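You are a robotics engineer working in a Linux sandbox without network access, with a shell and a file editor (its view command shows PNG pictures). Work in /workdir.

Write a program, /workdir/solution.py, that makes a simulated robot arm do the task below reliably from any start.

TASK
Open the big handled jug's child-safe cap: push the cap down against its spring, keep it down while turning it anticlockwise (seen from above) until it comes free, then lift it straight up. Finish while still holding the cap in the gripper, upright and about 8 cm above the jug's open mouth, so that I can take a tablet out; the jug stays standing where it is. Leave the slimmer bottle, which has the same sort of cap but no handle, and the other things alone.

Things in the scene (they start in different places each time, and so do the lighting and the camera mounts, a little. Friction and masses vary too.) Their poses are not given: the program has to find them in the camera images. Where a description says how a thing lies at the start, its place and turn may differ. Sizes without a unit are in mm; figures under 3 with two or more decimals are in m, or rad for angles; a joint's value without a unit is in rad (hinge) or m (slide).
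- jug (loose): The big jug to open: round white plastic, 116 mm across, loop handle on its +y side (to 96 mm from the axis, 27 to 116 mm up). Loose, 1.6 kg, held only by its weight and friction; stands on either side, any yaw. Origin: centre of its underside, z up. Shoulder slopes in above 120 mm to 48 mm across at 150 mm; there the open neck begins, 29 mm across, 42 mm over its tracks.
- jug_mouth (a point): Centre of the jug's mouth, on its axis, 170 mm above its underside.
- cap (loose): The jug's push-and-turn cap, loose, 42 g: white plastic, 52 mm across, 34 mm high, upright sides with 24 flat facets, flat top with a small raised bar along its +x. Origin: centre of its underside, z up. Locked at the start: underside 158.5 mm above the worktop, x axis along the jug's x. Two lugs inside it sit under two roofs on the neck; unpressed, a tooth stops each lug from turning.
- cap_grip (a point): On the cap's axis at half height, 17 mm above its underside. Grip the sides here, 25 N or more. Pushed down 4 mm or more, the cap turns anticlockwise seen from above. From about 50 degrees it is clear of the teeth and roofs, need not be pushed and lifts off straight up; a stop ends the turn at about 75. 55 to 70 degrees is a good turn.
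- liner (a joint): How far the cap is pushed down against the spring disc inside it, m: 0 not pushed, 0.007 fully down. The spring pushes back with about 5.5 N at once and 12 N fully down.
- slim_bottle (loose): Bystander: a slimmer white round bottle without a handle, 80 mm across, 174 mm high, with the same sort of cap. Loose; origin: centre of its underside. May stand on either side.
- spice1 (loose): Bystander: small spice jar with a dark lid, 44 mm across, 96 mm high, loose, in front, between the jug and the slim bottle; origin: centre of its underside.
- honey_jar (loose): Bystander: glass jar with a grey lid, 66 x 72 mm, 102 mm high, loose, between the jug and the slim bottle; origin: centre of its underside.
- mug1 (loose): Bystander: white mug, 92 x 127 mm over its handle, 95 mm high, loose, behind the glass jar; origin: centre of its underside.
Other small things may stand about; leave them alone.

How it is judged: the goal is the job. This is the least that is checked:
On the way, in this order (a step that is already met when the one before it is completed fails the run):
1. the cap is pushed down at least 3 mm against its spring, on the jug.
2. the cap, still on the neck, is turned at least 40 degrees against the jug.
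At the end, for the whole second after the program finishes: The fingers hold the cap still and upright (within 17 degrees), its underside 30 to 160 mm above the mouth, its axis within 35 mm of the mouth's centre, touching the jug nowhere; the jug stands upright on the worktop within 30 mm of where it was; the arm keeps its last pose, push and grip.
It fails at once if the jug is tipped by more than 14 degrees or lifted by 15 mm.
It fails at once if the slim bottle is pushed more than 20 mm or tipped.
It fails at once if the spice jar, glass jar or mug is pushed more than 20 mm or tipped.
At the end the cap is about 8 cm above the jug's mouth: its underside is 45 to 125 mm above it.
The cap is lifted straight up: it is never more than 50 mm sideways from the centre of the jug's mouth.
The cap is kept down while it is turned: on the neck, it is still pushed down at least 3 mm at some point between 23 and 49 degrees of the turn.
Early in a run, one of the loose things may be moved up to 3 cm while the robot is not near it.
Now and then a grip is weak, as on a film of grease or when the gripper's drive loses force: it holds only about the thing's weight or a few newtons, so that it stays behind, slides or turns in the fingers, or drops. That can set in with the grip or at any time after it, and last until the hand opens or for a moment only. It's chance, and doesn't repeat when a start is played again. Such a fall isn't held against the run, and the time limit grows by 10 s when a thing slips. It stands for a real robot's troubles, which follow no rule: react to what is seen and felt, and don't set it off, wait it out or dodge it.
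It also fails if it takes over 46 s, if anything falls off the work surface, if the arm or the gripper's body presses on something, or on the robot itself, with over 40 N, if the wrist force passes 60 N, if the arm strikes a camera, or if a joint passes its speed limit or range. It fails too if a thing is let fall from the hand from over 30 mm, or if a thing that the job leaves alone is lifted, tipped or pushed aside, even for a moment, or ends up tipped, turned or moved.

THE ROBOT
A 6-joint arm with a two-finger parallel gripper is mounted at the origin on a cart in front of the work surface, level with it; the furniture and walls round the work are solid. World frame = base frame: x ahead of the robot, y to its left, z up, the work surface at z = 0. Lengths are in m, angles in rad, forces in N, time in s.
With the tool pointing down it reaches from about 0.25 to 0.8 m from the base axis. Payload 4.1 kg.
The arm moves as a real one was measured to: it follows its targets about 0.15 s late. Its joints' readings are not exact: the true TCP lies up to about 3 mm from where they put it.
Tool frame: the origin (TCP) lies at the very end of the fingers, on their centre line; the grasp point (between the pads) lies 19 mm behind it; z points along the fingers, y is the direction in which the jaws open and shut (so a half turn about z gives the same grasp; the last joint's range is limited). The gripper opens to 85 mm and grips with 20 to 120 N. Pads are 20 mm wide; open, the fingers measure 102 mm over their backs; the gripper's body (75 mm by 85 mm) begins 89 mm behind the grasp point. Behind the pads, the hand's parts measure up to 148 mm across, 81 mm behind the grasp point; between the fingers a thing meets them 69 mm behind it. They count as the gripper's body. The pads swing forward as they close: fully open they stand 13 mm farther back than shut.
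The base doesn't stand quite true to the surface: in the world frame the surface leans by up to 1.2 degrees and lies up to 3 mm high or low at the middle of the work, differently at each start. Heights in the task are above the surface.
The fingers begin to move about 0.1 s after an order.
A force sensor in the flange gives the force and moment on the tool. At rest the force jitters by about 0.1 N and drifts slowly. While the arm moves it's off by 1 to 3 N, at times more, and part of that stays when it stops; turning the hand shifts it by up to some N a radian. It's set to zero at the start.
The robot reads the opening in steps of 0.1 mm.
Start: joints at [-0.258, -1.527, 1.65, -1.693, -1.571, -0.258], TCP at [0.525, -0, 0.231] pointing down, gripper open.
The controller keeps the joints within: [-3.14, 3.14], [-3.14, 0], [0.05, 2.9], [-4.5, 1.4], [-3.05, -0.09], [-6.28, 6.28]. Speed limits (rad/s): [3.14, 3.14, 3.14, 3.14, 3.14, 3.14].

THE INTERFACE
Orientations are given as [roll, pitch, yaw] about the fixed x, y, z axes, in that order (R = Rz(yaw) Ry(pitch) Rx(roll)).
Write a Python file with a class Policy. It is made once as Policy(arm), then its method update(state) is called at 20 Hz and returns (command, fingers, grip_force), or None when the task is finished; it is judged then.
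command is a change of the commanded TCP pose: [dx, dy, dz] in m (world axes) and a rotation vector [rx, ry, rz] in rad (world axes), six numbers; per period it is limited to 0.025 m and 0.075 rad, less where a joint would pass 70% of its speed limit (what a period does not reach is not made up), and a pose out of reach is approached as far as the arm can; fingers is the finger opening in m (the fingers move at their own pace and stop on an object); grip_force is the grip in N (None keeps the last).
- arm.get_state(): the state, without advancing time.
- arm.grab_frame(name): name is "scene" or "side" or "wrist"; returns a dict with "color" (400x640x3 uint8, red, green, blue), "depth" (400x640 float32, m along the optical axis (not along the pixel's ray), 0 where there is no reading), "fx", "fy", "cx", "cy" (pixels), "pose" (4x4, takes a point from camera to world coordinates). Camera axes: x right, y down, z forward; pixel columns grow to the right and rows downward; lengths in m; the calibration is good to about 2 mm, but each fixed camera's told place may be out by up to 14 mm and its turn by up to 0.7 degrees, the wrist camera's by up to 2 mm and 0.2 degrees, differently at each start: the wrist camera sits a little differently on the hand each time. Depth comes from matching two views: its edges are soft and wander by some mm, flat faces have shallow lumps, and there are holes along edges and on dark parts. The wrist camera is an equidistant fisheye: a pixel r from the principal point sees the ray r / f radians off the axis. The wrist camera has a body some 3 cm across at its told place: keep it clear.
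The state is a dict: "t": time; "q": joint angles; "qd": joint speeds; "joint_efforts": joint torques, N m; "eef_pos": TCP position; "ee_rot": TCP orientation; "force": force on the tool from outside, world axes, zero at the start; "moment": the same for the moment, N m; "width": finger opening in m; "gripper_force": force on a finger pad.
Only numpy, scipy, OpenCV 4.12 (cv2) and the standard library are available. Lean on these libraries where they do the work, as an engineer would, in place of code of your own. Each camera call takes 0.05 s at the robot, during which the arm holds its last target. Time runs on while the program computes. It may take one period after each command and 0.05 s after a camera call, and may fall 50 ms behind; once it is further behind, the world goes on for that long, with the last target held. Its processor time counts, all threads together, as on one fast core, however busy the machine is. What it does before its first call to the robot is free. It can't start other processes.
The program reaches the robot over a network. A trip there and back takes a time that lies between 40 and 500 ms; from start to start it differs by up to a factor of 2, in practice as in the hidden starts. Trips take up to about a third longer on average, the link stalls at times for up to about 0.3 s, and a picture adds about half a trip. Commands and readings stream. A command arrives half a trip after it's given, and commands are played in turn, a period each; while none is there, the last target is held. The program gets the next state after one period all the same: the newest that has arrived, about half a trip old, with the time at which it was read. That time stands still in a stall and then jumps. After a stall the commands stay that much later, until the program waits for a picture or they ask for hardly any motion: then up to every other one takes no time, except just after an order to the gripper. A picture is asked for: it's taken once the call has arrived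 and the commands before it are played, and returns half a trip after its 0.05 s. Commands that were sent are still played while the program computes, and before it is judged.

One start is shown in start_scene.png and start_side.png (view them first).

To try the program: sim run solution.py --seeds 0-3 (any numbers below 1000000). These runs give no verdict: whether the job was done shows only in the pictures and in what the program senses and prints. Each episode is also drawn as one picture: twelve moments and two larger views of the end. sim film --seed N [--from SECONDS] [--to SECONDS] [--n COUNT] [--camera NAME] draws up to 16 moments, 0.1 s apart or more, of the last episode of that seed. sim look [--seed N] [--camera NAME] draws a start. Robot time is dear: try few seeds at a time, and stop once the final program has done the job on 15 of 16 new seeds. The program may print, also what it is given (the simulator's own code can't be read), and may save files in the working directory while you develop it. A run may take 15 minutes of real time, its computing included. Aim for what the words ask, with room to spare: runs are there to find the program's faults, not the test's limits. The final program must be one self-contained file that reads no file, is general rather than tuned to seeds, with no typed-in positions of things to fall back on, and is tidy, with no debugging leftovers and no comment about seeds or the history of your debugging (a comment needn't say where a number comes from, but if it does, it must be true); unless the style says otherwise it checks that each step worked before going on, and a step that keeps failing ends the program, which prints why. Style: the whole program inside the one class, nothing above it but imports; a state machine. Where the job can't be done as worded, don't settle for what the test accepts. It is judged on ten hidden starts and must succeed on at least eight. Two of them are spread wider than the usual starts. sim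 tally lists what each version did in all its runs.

View /workdir/start_scene.png

View /workdir/start_side.png

```bash
cd /workdir; ls -la; sim --help; sim run --help; sim look --help; sim film --help; nproc; python3 -c "import numpy, scipy, cv2, sys; print(sys.version, numpy.__version__, scipy.__version__)"; python3 -c "import matplotlib"
```

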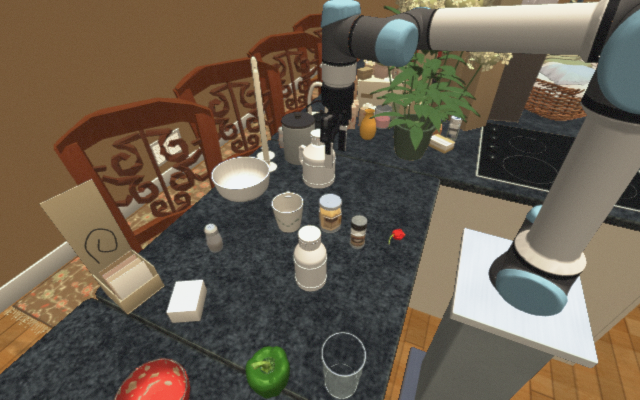

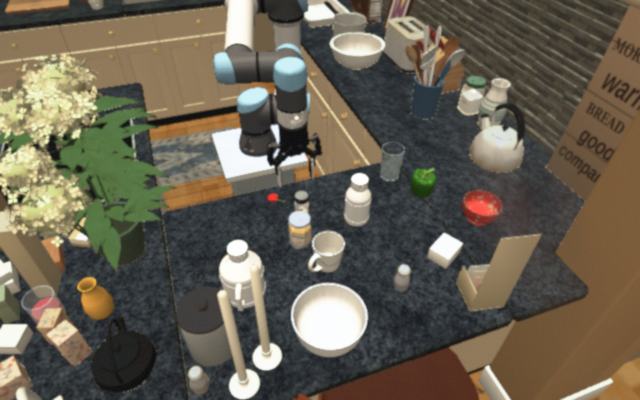

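```text
total 820
drwxr-xr-x  3 agent agent   4096 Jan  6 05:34 .
drwxr-xr-x 23 root  root    4096 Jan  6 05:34 ..
drwxr-xr-x  2 agent agent   4096 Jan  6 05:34 pics
-rw-r--r--  1 agent agent 429257 Jan  1  1970 start_scene.png
-rw-r--r--  1 agent agent 393273 Jan  1  1970 start_side.png
usage: sim [-h] {run,look,film,tally} ...

positional arguments:
  {run,look,film,tally}

options:
  -h, --help            show this help message and exit
usage: sim run [-h] [--seeds SEEDS] [--film] program

positional arguments:
  program

options:
  -h, --help     show this help message and exit
  --seeds SEEDS
  --film
usage: sim look [-h] [--seed SEED] [--camera CAMERA]

options:
  -h, --help       show this help message and exit
  --seed SEED
  --camera CAMERA
usage: sim film [-h] [--seed SEED] [--from START] [--to STOP] [--n N]
                [--camera CAMERA]

options:
  -h, --help       show this help message and exit
  --seed SEED
  --from START
  --to STOP
  --n N
  --camera CAMERA
4
3.13.15 (main, Aug  5 2026, 12:25:43) [GCC 15.3.0] 2.3.5 1.16.1
Traceback (most recent call last):
  File "<string>", line 1, in <module>
    import matplotlib
ModuleNotFoundError: No module named 'matplotlib'
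```

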